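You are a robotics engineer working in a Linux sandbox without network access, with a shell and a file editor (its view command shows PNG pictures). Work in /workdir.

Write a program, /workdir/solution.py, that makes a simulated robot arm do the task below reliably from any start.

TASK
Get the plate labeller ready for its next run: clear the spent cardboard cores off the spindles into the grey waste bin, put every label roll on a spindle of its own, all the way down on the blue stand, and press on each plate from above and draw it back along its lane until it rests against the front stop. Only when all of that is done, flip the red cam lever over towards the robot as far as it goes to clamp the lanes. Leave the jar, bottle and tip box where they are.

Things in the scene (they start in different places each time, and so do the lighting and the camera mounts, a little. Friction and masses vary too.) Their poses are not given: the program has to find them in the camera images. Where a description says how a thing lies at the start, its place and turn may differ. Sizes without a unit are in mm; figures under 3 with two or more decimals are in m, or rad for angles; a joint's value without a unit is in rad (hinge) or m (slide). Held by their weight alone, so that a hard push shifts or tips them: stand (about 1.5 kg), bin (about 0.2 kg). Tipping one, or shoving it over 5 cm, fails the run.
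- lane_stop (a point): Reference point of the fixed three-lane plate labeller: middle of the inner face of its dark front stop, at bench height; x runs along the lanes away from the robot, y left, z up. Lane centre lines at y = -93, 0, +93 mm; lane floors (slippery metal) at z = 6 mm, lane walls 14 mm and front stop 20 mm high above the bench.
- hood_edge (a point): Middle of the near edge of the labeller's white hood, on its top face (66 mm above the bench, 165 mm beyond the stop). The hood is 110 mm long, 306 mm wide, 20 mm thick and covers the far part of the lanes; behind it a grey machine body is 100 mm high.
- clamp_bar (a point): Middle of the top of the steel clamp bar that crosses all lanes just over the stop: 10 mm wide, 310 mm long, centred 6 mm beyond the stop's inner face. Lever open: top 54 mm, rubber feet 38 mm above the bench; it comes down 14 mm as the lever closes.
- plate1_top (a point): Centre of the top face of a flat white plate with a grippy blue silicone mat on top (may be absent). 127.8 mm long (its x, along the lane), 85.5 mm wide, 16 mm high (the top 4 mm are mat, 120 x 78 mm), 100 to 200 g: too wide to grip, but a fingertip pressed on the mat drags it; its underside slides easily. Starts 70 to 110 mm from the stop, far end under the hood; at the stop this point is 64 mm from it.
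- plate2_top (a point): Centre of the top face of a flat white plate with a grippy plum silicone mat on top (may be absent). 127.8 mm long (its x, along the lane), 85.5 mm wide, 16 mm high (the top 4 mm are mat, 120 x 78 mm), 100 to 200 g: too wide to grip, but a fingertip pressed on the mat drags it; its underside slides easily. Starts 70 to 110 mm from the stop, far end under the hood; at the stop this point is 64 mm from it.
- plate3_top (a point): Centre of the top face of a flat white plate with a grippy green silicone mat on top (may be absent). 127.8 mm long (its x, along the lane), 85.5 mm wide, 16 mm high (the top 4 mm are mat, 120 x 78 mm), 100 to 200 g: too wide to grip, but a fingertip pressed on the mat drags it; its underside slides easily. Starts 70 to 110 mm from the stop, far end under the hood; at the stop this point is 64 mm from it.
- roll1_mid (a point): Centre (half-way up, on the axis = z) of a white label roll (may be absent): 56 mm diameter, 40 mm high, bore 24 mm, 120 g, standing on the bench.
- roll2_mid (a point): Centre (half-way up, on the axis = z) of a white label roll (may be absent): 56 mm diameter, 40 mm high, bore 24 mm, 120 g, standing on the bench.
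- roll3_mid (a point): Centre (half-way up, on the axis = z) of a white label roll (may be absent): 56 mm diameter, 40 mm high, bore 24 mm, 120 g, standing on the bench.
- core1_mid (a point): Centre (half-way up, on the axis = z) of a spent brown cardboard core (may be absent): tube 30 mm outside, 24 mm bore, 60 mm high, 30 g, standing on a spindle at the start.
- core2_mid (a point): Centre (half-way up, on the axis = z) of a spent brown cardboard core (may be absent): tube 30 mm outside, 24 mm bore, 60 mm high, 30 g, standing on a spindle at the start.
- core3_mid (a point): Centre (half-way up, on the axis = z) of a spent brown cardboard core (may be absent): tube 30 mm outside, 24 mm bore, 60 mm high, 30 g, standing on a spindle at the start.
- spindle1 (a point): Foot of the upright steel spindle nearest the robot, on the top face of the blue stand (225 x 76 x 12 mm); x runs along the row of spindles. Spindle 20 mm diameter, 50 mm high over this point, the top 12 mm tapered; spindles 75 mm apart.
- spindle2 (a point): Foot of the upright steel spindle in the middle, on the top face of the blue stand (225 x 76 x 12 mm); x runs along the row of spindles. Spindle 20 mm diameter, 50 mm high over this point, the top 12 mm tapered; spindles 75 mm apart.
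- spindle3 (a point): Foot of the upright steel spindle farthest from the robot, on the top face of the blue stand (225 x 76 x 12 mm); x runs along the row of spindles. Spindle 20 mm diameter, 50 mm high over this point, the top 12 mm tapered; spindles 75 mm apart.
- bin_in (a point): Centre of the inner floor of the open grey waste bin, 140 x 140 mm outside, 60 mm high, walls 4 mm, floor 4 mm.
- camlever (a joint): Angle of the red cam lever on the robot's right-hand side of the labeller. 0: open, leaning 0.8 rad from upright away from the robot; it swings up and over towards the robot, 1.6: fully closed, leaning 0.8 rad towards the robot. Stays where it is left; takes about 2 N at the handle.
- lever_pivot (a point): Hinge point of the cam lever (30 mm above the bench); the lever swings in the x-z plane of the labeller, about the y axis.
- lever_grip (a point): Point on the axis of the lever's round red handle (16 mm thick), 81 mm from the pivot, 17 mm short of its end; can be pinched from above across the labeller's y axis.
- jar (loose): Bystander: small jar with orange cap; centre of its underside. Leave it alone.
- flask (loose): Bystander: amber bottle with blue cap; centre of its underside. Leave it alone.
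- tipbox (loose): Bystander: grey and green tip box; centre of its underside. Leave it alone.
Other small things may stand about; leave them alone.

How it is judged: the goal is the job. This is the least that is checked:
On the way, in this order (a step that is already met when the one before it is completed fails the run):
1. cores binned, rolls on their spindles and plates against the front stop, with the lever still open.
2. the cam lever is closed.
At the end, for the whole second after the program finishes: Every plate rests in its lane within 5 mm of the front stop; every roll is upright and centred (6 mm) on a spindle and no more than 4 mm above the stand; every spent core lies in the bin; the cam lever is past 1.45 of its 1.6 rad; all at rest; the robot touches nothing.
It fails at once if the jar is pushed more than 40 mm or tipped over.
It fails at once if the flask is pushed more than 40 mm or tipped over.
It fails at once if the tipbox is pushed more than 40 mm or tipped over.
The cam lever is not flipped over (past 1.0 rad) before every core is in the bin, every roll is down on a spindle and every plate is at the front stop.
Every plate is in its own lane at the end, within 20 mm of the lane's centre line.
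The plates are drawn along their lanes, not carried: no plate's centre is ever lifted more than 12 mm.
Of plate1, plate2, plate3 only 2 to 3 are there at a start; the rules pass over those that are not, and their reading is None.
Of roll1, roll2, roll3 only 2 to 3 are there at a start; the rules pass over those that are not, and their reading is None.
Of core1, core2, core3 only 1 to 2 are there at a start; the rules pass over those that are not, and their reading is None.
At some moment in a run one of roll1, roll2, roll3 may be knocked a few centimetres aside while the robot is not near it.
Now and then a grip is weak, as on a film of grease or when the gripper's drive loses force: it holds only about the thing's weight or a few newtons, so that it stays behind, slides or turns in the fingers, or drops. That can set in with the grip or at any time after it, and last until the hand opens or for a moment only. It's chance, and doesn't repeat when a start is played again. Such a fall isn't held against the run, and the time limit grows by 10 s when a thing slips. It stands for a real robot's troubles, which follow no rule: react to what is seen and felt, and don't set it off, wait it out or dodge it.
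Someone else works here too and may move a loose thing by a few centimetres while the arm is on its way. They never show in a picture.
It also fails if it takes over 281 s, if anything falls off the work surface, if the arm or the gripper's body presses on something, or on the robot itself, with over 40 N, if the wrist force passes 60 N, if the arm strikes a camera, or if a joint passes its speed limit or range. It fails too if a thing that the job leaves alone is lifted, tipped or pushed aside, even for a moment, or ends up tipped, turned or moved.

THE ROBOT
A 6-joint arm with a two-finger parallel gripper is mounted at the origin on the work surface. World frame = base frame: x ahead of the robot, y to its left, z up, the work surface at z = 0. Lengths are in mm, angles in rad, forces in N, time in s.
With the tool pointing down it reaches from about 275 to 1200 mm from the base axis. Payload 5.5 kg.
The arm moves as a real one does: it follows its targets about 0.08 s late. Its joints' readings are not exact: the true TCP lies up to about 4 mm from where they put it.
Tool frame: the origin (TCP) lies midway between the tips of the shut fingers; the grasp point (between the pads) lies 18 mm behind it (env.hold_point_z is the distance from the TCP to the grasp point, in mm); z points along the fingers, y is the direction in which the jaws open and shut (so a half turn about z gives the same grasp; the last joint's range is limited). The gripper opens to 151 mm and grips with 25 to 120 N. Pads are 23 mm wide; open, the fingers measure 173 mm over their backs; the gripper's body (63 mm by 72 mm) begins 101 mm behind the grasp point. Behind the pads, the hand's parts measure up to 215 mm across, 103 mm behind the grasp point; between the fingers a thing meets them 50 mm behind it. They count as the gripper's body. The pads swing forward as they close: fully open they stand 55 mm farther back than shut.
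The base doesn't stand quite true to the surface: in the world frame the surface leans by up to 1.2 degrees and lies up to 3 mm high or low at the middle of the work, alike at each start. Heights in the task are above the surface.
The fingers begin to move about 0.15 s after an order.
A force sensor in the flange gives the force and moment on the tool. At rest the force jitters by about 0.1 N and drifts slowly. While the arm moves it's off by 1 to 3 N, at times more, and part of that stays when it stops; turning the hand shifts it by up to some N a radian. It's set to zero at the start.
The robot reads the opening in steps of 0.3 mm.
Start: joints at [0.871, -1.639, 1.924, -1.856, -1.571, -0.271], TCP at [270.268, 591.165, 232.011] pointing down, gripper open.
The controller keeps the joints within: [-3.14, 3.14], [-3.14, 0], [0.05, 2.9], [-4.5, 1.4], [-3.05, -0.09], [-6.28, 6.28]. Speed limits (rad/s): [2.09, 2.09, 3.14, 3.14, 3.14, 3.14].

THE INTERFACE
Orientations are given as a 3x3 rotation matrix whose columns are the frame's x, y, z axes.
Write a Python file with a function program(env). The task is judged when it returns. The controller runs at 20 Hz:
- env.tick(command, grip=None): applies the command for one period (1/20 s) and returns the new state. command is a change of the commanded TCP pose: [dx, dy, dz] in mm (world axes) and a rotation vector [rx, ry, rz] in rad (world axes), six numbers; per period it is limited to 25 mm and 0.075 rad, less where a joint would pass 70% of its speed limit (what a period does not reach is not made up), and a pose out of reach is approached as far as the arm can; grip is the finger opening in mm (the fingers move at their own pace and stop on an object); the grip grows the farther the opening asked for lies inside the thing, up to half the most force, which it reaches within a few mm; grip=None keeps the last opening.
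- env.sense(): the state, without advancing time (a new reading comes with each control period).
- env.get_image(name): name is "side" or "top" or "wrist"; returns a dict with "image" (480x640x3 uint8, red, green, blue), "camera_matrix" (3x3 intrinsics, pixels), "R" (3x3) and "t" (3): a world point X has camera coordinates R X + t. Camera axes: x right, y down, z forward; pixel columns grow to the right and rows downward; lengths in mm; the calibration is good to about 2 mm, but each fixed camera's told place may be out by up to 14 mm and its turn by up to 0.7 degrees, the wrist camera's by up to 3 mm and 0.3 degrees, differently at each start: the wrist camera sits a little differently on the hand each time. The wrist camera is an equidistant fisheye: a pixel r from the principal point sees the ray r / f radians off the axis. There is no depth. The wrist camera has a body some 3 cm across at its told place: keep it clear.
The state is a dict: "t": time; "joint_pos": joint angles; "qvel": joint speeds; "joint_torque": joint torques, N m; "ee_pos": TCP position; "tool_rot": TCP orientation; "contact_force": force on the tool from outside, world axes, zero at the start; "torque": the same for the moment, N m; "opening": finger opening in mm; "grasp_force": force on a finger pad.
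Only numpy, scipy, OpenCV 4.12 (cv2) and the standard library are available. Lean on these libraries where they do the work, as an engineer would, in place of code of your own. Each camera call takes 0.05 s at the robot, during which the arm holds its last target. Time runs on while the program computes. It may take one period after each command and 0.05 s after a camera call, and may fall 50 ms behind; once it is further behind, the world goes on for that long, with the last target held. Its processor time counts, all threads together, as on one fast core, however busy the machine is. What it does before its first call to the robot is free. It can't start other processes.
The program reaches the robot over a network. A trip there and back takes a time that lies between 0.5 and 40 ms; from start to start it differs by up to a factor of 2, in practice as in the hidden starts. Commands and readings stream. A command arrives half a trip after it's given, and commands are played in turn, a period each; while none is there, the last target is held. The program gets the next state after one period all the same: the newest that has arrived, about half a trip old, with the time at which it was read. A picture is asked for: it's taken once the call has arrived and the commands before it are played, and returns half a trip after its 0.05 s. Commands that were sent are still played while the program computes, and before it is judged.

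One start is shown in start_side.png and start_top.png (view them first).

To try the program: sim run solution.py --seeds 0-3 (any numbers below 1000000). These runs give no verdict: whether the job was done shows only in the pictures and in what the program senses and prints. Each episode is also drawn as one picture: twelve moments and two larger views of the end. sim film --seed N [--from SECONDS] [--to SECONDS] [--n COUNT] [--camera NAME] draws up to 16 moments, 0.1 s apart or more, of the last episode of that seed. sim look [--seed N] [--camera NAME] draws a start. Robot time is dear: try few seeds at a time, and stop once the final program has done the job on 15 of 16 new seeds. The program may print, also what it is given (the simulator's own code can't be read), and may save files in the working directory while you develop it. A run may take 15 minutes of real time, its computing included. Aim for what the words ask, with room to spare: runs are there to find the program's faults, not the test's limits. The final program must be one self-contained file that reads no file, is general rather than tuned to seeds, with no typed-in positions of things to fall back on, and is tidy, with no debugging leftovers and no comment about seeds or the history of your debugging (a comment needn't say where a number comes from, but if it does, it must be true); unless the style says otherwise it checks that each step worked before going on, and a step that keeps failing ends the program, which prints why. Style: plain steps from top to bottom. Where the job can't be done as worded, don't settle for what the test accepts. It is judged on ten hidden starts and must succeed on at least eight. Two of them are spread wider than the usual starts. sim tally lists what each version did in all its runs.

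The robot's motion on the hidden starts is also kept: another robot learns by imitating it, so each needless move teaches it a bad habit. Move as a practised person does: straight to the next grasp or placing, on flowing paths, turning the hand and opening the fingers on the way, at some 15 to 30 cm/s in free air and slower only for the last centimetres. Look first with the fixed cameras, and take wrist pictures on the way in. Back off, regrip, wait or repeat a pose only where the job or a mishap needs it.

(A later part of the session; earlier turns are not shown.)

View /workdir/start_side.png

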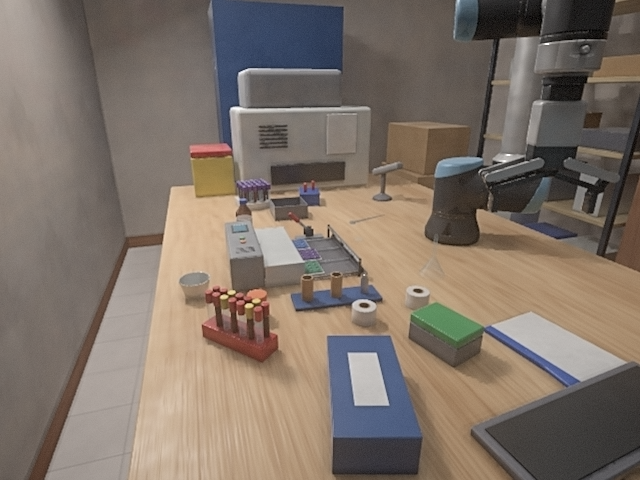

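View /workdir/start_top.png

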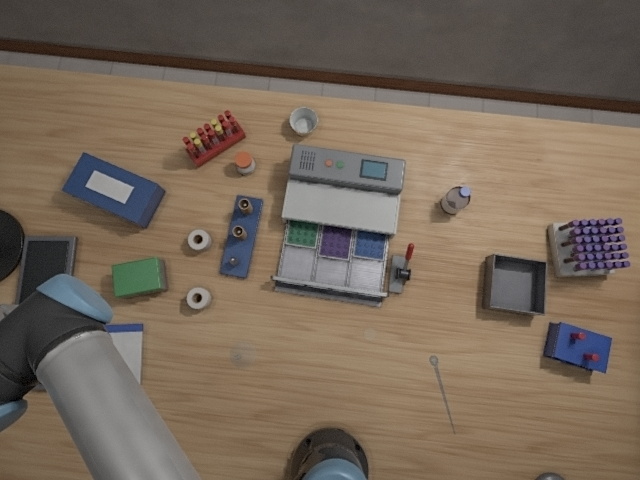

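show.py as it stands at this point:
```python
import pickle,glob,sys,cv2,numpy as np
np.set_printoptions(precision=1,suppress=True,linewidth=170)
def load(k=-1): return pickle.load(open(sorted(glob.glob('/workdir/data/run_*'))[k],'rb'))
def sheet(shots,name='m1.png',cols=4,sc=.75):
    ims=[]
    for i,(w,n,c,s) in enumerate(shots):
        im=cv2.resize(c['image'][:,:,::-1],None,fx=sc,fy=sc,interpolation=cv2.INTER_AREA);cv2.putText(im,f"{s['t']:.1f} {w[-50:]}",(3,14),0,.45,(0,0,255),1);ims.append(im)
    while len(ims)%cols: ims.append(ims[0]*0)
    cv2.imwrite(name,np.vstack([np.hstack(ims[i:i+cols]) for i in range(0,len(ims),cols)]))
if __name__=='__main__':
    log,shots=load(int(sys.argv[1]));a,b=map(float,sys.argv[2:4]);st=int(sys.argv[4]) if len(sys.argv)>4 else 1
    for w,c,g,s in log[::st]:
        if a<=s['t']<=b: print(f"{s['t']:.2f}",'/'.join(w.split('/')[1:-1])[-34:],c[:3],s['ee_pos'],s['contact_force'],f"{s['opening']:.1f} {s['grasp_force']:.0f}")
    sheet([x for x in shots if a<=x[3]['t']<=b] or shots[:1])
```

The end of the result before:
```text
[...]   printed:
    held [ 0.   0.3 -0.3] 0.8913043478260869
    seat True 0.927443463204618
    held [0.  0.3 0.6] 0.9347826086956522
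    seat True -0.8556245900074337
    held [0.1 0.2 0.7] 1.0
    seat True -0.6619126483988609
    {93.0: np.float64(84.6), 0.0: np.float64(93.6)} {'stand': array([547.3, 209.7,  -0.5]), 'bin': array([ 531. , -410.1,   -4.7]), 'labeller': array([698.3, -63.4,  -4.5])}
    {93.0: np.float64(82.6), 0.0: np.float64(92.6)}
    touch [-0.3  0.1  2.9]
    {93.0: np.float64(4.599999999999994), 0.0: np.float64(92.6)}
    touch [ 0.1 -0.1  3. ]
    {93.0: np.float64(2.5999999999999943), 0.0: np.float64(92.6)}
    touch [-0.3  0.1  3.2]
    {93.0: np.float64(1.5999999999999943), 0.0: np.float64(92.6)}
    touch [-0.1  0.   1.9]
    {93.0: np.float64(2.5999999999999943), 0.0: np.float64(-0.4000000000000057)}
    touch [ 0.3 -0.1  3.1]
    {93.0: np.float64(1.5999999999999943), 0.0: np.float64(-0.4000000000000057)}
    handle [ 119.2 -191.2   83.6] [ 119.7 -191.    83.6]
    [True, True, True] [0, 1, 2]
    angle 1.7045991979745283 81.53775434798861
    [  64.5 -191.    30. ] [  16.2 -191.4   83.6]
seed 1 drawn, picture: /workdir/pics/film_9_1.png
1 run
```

```bash
cd /workdir; python3 show.py -1 33 38.2 1 | cut -c1-130; echo; python3 show.py -1 46 52 1 | cut -c1-130;  python3 show.py -1 33 52 1000 >/dev/null
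```

View /workdir/m1.png

```text
33.02 travel/move [0.  0.  3.1] [622.  206.7  18.6] [-6.1 -0.2 -0.2] 70.8 0
33.07 travel/move [0.  0.  5.6] [621.9 206.6  20.2] [-6.   0.2 -0.9] 70.8 0
33.12 travel/move [0.  0.  7.9] [621.8 206.6  23.6] [-6.3 -0.4 -2.2] 70.8 0
33.17 travel/move [ 0.   0.  10.2] [621.7 206.6  29.2] [-6.3  0.9 -1.5] 70.8 0
33.22 travel/move [ 0.   0.  12.5] [621.7 206.6  37.1] [-5.8 -0.2 -1.1] 70.8 0
33.27 travel/move [ 0.  0. 14.] [621.7 206.6  47.3] [-3.6 -0.6 -1.1] 70.8 0
33.32 travel/move [-0.2 -0.7 13.8] [621.8 206.6  59.6] [-5.6 -0.8 -0.4] 70.8 0
33.37 travel/move [-0.8 -2.9 11.6] [622.  206.4  73.1] [-5.8  0.6 -0.4] 68.3 0
33.42 travel/move [-1.4 -4.9  8.9] [622.  205.2  86.3] [-5.8  1.9  0.3] 60.5 0
33.47 travel/move [-2.  -6.8  6.6] [621.4 202.2  97.8] [-4.2  2.2  1.3] 52.4 0
33.52 travel/move [-2.6 -9.1  4.6] [620.1 197.3 106.9] [-5.9  1.4  1.6] 44.4 0
33.57 travel/move [ -3.4 -11.8   2.5] [618.1 190.3 113.7] [-5.9  3.3  0.8] 36.3 0
33.62 travel/move [ -3.9 -13.4   0.3] [615.4 180.9 118.2] [-4.4  2.1  1.6] 28.5 0
33.67 travel/move [ -3.9 -13.5   0. ] [612.  169.4 120.6] [-4.7  2.5  1.7] 20.4 0
33.72 travel/move [ -3.9 -13.5   0. ] [608.2 156.5 121.4] [-5.4  1.2  1.6] 12.4 0
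33.77 travel/move [ -3.9 -13.5   0. ] [604.2 143.1 121.5] [-3.6 -0.  -1.4] 4.3 0
33.82 travel/move [ -3.9 -13.5   0. ] [600.2 129.6 121.5] [-4.3  0.  -0.4] 0.3 0
33.87 travel/move [ -3.9 -13.5   0. ] [596.2 116.1 121.4] [-5.   0.1  0.5] 0.0 0
33.92 travel/move [ -3.9 -13.5   0. ] [592.3 102.6 121.4] [-6.2 -0.6  1.1] 0.0 0
33.97 travel/move [ -3.9 -13.5  -0.1] [588.4  89.1 121.4] [-4.4 -0.8 -0.3] 0.0 0
34.02 travel/move [ -3.7 -12.6  -0.8] [584.4  75.6 121.3] [-5.2 -1.3 -0.1] 0.0 0
34.07 travel/move [ -3.  -10.4  -1.8] [580.7  62.5 121.1] [-5.5 -2.3  0.3] 0.0 0
34.12 travel/move [-2.3 -7.8 -2.9] [577.3  50.4 120.1] [-6.4 -1.6  0.1] 0.0 0
34.17 travel/move [-1.4 -4.7 -4.1] [574.4  40.4 118.2] [-5.6 -2.9 -0.1] 0.0 0
34.22 travel/move [-0.5 -1.7 -5.3] [572.2  32.8 115.2] [-6.4 -3.1  0.4] 0.0 0
34.35 draw_plate/lower/move [ 0.3 -1.8 -6.5] [569.5  25.7 106.7] [-5.6 -0.9  0.1] 0.0 0
34.40 draw_plate/lower/move [ 2.8 -1.2 -7.8] [570.1  24.8 104.3] [-6.  -0.2  1.9] 0.0 0
34.45 draw_plate/lower/move [ 5.9 -0.2 -7.8] [571.4  23.6  98.9] [-6.3 -0.6  1.6] 0.0 0
34.50 draw_plate/lower/move [ 7.2  0.2 -8.4] [574.5  22.9  91.8] [-6.3 -0.   0.9] 0.0 0
34.55 draw_plate/lower/move [ 7.3  0.2 -8.4] [579.9  22.5  84. ] [-5.4 -0.2  1. ] 0.0 0
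34.60 draw_plate/lower/move [ 7.3  0.2 -8.4] [586.5  22.5  75.7] [-5.2 -0.7  0.1] 0.0 0
34.65 draw_plate/lower/move [ 7.2  0.2 -8.4] [593.6  22.6  67.3] [-5.5 -0.8  0.6] 0.0 0
34.70 draw_plate/lower/move [ 5.3  0.1 -8.4] [600.8  22.7  58.9] [-4.8 -1.1  0.3] 0.0 0
34.75 draw_plate/lower/move [ 2.3  0.  -8.3] [607.4  22.9  50.5] [-4.2 -1.6 -0.1] 0.0 0
34.80 draw_plate/lower/move [ 0.3  0.  -6.3] [612.1  22.9  42.1] [-3.4 -1.3  0.5] 0.0 0
34.85 draw_plate/lower/move [ 0.  0. -4.] [614.4  23.   34.3] [-4.3 -0.7 -1.3] 0.0 0
34.90 draw_plate/lower/move [ 0.   0.  -1.9] [615.   23.1  28.1] [-4.  -1.7 -1.6] -0.0 0
34.95 draw_plate/lower/move [ 0.  0. -1.] [615.1  23.2  24.1] [-4.9 -0.9 -0.9] 0.0 0
35.00 draw_plate/lower/move [ 0.  0. -1.] [615.1  23.2  21.7] [-5.2 -1.   0.3] 0.0 0
35.05 draw_plate/lower/move [ 0.  0. -1.] [615.2  23.2  20.4] [-6.4 -0.4  5.8] 0.0 4
35.10 draw_plate/lower [-0.3  0.1  1.8] [616.1  22.9  20.2] [-8.5  0.6 24. ] 0.0 11
35.15 draw_plate [-1.2 -0.1  0.3] [616.3  22.9  20.4] [-2.7 -0.5  4.1] 0.0 2
35.20 draw_plate [-2.5 -0.2 -0.1] [615.3  22.9  20.6] [-4.7 -0.2 -0. ] 0.0 0
35.25 draw_plate [-2.5 -0.2 -0.2] [613.7  22.9  20.7] [-4.6 -0.8 -0.1] 0.0 0
35.30 draw_plate [-2.5 -0.2 -0.2] [611.4  22.8  20.7] [-4.5 -0.3  0.1] 0.0 0
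35.35 draw_plate [-2.5 -0.2 -0.2] [609.   22.6  20.5] [-4.  -0.5  0.8] -0.0 1
35.40 draw_plate [-2.5 -0.2 -0.1] [606.7  22.4  20.5] [-4.  -0.1  2.8] 0.0 1
35.45 draw_plate [-2.5 -0.2 -0.1] [604.4  22.2  20.5] [-4.1  0.1  5.1] 0.0 2
35.50 draw_plate [-3.7 -0.3 -0.1] [602.   21.9  20.5] [-2.5 -0.8  5.6] 0.0 3
35.55 draw_plate [-5.  -0.4 -0. ] [599.2  21.6  20.5] [-2.3 -0.1  5.4] 0.0 3
35.60 draw_plate [-6.  -0.5 -0.1] [595.3  21.3  20.4] [-2.5 -0.7  6.1] 0.0 3
35.65 draw_plate [-6.  -0.5 -0. ] [590.5  20.8  20.4] [-2.7 -0.6  6.8] 0.0 3
35.70 draw_plate [-6.  -0.5 -0. ] [584.9  20.4  20.4] [-2.5 -1.   9.2] 0.0 4
35.75 draw_plate [-6.  -0.5  0. ] [579.1  19.8  20.5] [-2.1 -0.9  8.4] 0.0 4
35.80 draw_plate [-6.  -0.5  0. ] [573.2  19.3  20.5] [-2.4  0.2  8.7] 0.0 4
35.85 draw_plate [-6.  -0.5  0. ] [567.3  18.8  20.6] [-2.2  0.3  8.5] 0.0 4
35.90 draw_plate [-6.  -0.5  0. ] [561.3  18.3  20.6] [-2.9  0.2  9.8] 0.0 4
35.95 draw_plate [-5.4 -0.4  0. ] [555.4  17.8  20.6] [-3.3 -0.4 10.6] 0.0 5
36.00 draw_plate [-4.  -0.3  0. ] [549.6  17.3  20.7] [-4.1 -0.7  9.7] 0.0 5
36.05 draw_plate [-3.  -0.3  0. ] [544.6  16.9  20.7] [-3.3 -0.2  9.4] 0.0 5
36.10 draw_plate [-2.3 -0.2  0. ] [540.5  16.6  20.7] [-3.8 -0.4  8.7] 0.0 5
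36.15 draw_plate [-1.7 -0.1  0. ] [537.5  16.3  20.8] [-3.5 -0.2  9.5] 0.0 5
36.20 draw_plate [-1.3 -0.1  0. ] [535.2  16.1  20.8] [-3.5  0.   9.8] 0.0 5
36.25 draw_plate [-1.  -0.1  0. ] [533.4  16.   20.8] [-3.4 -0.1  9.6] 0.0 5
36.30 draw_plate [0. 0. 0.] [532.1  15.9  20.9] [-3.4 -0.2  9.6] 0.0 5
36.35 draw_plate/move [0.  0.  1.6] [531.3  15.8  20.9] [-2.6 -0.6  9. ] 0.0 5
36.40 draw_plate/move [0.  0.  2.9] [530.6  15.9  21.1] [-4.5 -1.1 -0.4] 0.0 0
36.45 draw_plate/move [0.  0.  5.6] [529.8  16.1  22.3] [-5.3 -0.6 -1. ] 0.0 0
36.50 draw_plate/move [0.  0.  6.9] [529.5  16.2  25.4] [-4.7 -0.3 -2.2] 0.0 0
36.55 draw_plate/move [0.  0.  5.1] [529.4  16.2  30.5] [-5.1  0.1 -1.3] -0.0 0
36.68 draw_plate/lower/move [2.6 0.2 1.5] [530.3  16.   41.6] [-5.6 -1.1  1.6] 0.0 0
36.73 draw_plate/lower/move [ 3.1  0.2 -2. ] [530.9  16.2  42.4] [-6.6 -0.3  0.4] 0.0 0
36.78 draw_plate/lower/move [ 1.7  0.1 -4.9] [533.1  16.3  42.5] [-4.9 -0.3  0.7] 0.0 0
36.83 draw_plate/lower/move [ 0.5  0.  -6.8] [535.8  16.4  40.4] [-5.4 -1.3  1.6] 0.0 0
36.88 draw_plate/lower/move [ 0.   0.  -5.2] [537.5  16.4  35.9] [-5.1 -1.5  1.1] 0.0 0
36.93 draw_plate/lower/move [ 0.   0.  -2.9] [537.9  16.5  30.2] [-4.4  0.7 -0.1] 0.0 0
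36.98 draw_plate/lower/move [ 0.   0.  -1.5] [537.7  16.6  25.3] [-5.7 -0.  -0.8] -0.0 0
37.03 draw_plate/lower/move [ 0.  0. -1.] [537.5  16.7  22.1] [-5.4 -0.8 -0.4] -0.0 0
37.08 draw_plate/lower/move [ 0.  0. -1.] [537.9  16.6  20.6] [-7.7  0.7 28.3] 0.0 12
37.13 draw_plate/lower [ 0.1 -0.1  2.4] [539.2  16.2  20.5] [-12.6   1.6  40.9] 0.0 21
37.18 draw_plate [-1.2 -0.1  0.6] [539.4  16.1  20.8] [-1.4 -0.2  6.7] 0.0 3
37.23 draw_plate [-2.3 -0.2 -0. ] [538.2  16.3  21. ] [-5.  -0.4 -0.1] 0.0 0
37.28 draw_plate [-1.7 -0.1 -0.2] [536.4  16.3  21.2] [-4.8 -0.1  0.4] 0.0 0
37.33 draw_plate [-1.3 -0.1 -0.2] [534.5  16.2  21.2] [-5.4  0.1  0.2] 0.0 0
37.38 draw_plate [-1.  -0.1 -0.2] [532.7  16.2  21. ] [-3.8  0.9  1.3] -0.0 1
37.43 draw_plate [0. 0. 0.] [531.6  16.   21. ] [-3.9 -0.1  3.7] 0.0 2
37.48 draw_plate/move [0.  0.  1.6] [531.   15.9  21. ] [-3.4 -0.2  3.1] 0.0 2
37.53 draw_plate/move [0.  0.  2.9] [530.4  16.   21.3] [-4.8 -0.3 -0.7] 0.0 0
37.58 draw_plate/move [0.  0.  5.6] [530.1  16.   22.8] [-5.   0.1 -1. ] -0.0 0
37.63 draw_plate/move [0.  0.  6.9] [529.9  16.1  26. ] [-4.3  0.5 -1.4] 0.0 0
37.68 draw_plate/move [0.  0.  5.1] [529.8  16.1  31.2] [-5.   0.3 -0.5] -0.0 0
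37.81 draw_plate/lower/move [2.9 0.3 0.2] [530.8  15.9  42. ] [-5.6 -0.4  1.6] 0.0 0
37.86 draw_plate/lower/move [ 1.9  0.2 -3.8] [531.6  16.1  42.7] [-6.3 -0.1  0.7] 0.0 0
37.91 draw_plate/lower/move [ 0.7  0.1 -6.5] [533.5  16.2  41.6] [-4.8  0.3  2.3] 0.0 0
37.96 draw_plate/lower/move [ 0.1  0.  -6.2] [535.3  16.2  38. ] [-4.8  0.1  2. ] 0.0 0
38.01 draw_plate/lower/move [ 0.   0.  -3.8] [536.   16.3  32.5] [-4.7 -0.2 -0.3] 0.0 0
38.06 draw_plate/lower/move [ 0.   0.  -1.9] [535.8  16.4  26.9] [-5.4  0.3 -1.8] -0.0 0
38.11 draw_plate/lower/move [ 0.  0. -1.] [535.5  16.6  23. ] [-5.7 -0.4 -1.3] -0.0 0
38.16 draw_plate/lower/move [ 0.  0. -1.] [535.5  16.6  20.7] [-18.5   4.2  48.6] 0.0 29

46.03 set_fingers [0. 0. 0.] [ 637.1 -260.3   70.1] [-6.2 -0.8  3.6] 13.5 36
46.08  [-0.5 -0.   0.6] [ 637.1 -260.3   70.2] [-5.4 -0.8  2.3] 13.2 41
46.13  [-0.7 -0.1  0.8] [ 636.9 -260.3   70.4] [-3.5 -1.6 -0.6] 13.2 41
46.18  [-1.  -0.1  1. ] [ 636.4 -260.4   70.8] [-2.8 -3.  -3.2] 13.2 41
46.23  [-1.3 -0.1  1.2] [ 635.7 -260.4   71.5] [-1.3 -3.4 -5.6] 13.2 41
46.28  [-1.8 -0.1  1.5] [ 634.7 -260.4   72.4] [ 0.1 -3.7 -7.7] 13.2 41
46.33  [-2.3 -0.2  1.9] [ 633.3 -260.5   73.6] [-0.1 -4.3 -7.3] 13.2 41
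46.38  [-3.1 -0.3  2.3] [ 631.4 -260.7   75. ] [-0.7 -4.4 -8.4] 13.2 41
46.43  [-4.1 -0.3  2.6] [ 629.  -260.9   76.9] [-0.7 -4.  -8.8] 13.2 41
46.48  [-4.2 -0.3  2.4] [ 625.7 -261.2   79.2] [-0.8 -4.3 -7.7] 13.2 41
46.53  [-4.3 -0.4  2.1] [ 621.9 -261.5   81.6] [-0.8 -4.9 -8.7] 13.2 41
46.58  [-4.5 -0.4  1.8] [ 617.7 -261.9   84. ] [-2.1 -5.4 -9.5] 13.2 40
46.63  [-4.6 -0.4  1.5] [ 613.4 -262.3   86. ] [ -0.4  -6.1 -10.3] 13.2 40
46.68  [-4.6 -0.4  1.2] [ 608.9 -262.7   87.9] [-0.3 -5.4 -9.5] 13.2 40
46.73  [-4.7 -0.4  1. ] [ 604.5 -263.1   89.5] [ 0.8 -6.2 -9. ] 13.2 40
46.78  [-4.7 -0.4  0.7] [ 599.9 -263.5   90.8] [ 1.1 -6.6 -8.2] 13.2 40
46.83  [-4.8 -0.4  0.4] [ 595.3 -263.9   91.8] [ 1.8 -5.1 -7.9] 13.2 40
46.88  [-4.8 -0.4  0.1] [ 590.7 -264.3   92.5] [ 1.8 -4.4 -6.3] 13.2 40
46.93  [-4.7 -0.4 -0.2] [ 586.1 -264.7   93. ] [ 1.4 -3.5 -4.5] 13.2 41
46.98  [-4.7 -0.4 -0.4] [ 581.4 -265.2   93.3] [ 1.6 -3.5 -2.2] 13.2 41
47.03  [-4.7 -0.4 -0.7] [ 576.8 -265.6   93.2] [ 1.7 -2.7 -0.8] 13.2 41
47.08  [-4.6 -0.4 -0.9] [ 572.2 -266.    92.9] [ 2.6 -1.5  0.9] 13.2 41
47.13  [-4.6 -0.4 -1.2] [ 567.7 -266.4   92.4] [ 2.  -1.4  2.6] 13.2 41
47.18  [-4.5 -0.4 -1.4] [ 563.1 -266.8   91.6] [ 1.8 -1.4  4.7] 13.2 42
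47.23  [-4.4 -0.4 -1.7] [ 558.6 -267.2   90.6] [ 0.9 -0.   7.8] 13.2 42
47.28  [-4.4 -0.4 -1.9] [ 554.1 -267.7   89.2] [-0.2  1.4 10.1] 13.2 42
47.33  [-4.3 -0.4 -2.1] [ 549.7 -268.1   87.7] [-1.6  0.9 12.2] 13.2 43
47.38  [-3.7 -0.3 -2. ] [ 545.3 -268.5   85.8] [-3.5  0.6 13.1] 13.2 43
47.43  [-2.9 -0.2 -1.7] [ 541.1 -268.8   83.8] [-4.1  0.4 13.8] 13.2 43
47.48  [-2.3 -0.2 -1.4] [ 537.5 -269.1   81.8] [-4.   0.3 11.2] 13.2 43
47.53  [-1.8 -0.2 -1.2] [ 534.5 -269.3   80.1] [-3.7 -0.6 10.1] 13.2 43
47.58  [-1.4 -0.1 -1. ] [ 532.1 -269.5   78.6] [-3.4 -2.3  7.4] 13.2 42
47.63  [-1.1 -0.1 -0.8] [ 530.2 -269.6   77.3] [-2.8 -1.9  6.3] 13.2 42
47.68  [-0.9 -0.1 -0.7] [ 528.7 -269.7   76.2] [-2.3 -2.   5.9] 13.2 42
47.73  [-0.8 -0.1 -0.6] [ 527.5 -269.8   75.4] [-2.2 -1.2  5.8] 13.2 42
47.78  [-0.7 -0.1 -0.6] [ 526.6 -269.9   74.7] [-2.4 -1.4  5.9] 13.2 42
47.83  [-0.7 -0.1 -0.6] [ 525.8 -270.    74. ] [-2.2 -1.7  6.2] 13.2 42
47.88  [-0.7 -0.1 -0.6] [ 525.  -270.    73.4] [-2.2 -1.6  5.8] 13.2 42
47.93  [-0.7 -0.1 -0.6] [ 524.3 -270.1   72.8] [-1.9 -1.9  5.9] 13.2 42
47.98  [-0.7 -0.1 -0.7] [ 523.5 -270.2   72.1] [-2.3 -1.5  6.1] 13.2 42
48.03  [-0.7 -0.1 -0.7] [ 522.8 -270.2   71.5] [-2.7 -1.8  6.8] 13.2 42
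48.08  [-0.7 -0.1 -0.7] [ 522.1 -270.3   70.8] [-2.5 -2.1  6.3] 13.2 42
48.13  [-0.7 -0.1 -0.7] [ 521.3 -270.3   70.1] [-2.9 -2.2  6.1] 13.2 42
48.18  [-0.7 -0.1 -0.7] [ 520.6 -270.4   69.5] [-2.6 -2.   5.9] 13.2 42
48.23  [-0.7 -0.1 -0.7] [ 519.9 -270.4   68.8] [-3.  -1.6  6.3] 13.2 42
48.28  [-0.7 -0.1 -0.7] [ 519.2 -270.5   68.1] [-3.2 -1.7  6.3] 13.2 42
48.33  [-0.7 -0.1 -0.7] [ 518.5 -270.6   67.4] [-3.8 -1.7  6.7] 13.2 42
48.38  [-0.7 -0.1 -0.7] [ 518.1 -270.7   66.9] [-1.7  2.2 17.4] 13.2 43
48.43 set_fingers [0. 0. 0.] [ 518.  -270.9   66.7] [-1.   6.1 25.4] 13.2 45
48.48 set_fingers [0. 0. 0.] [ 518.  -271.    66.7] [-0.6  7.9 28.2] 13.2 45
48.53 set_fingers [0. 0. 0.] [ 518.  -271.    66.7] [-0.2  8.2 27.8] 13.2 45
48.58 set_fingers [0. 0. 0.] [ 517.9 -270.9   66.5] [5.2 3.6 5. ] 15.8 4
48.63 set_fingers [0. 0. 0.] [ 516.5 -270.4   65.4] [-6.6 -0.2 -0.6] 23.6 0
48.68 set_fingers [0. 0. 0.] [ 516.  -270.2   64.8] [-5.2 -0.4 -0.4] 31.4 0
48.73 set_fingers [0. 0. 0.] [ 515.9 -270.1   64.7] [-5.2 -0.4  0.2] 35.7 0
48.78 move [0.  0.  1.5] [ 515.9 -270.1   64.6] [-4.8 -0.3 -0.3] 36.0 0
48.83 move [0.  0.  3.1] [ 515.8 -270.    65.1] [-4.8 -0.4 -0.6] 36.0 0
48.88 move [0.  0.  5.7] [ 515.7 -269.9   66.7] [-4.7 -0.6 -0.7] 36.0 0
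48.93 move [0.  0.  8.1] [ 515.5 -269.8   70.1] [-4.8 -0.4 -1.7] 36.0 0
48.98 move [ 0.   0.  10.4] [ 515.5 -269.8   75.9] [-5.  -0.2 -2.4] 36.0 0
49.03 move [ 0.   0.  12.1] [ 515.5 -269.8   84. ] [-4.7 -0.8 -1.1] 36.0 0
49.08 move [ 0.   0.  10.4] [ 515.5 -269.8   94.2] [-5.1 -1.6 -0.4] 36.0 0
49.13 move [0.  0.  8.1] [ 515.8 -270.   105.3] [-4.7 -1.8  1.2] 36.0 0
49.18 move [0.  0.  5.7] [ 516.  -270.2  115.5] [-4.8 -1.1  0.9] 36.0 0
49.23 move [0.  0.  3.1] [ 516.2 -270.4  123.7] [-4.  -0.7  1.3] 36.0 0
49.28 move [0.  0.  1.5] [ 516.3 -270.5  129.4] [-4.9 -0.5  1.3] 36.0 0
```

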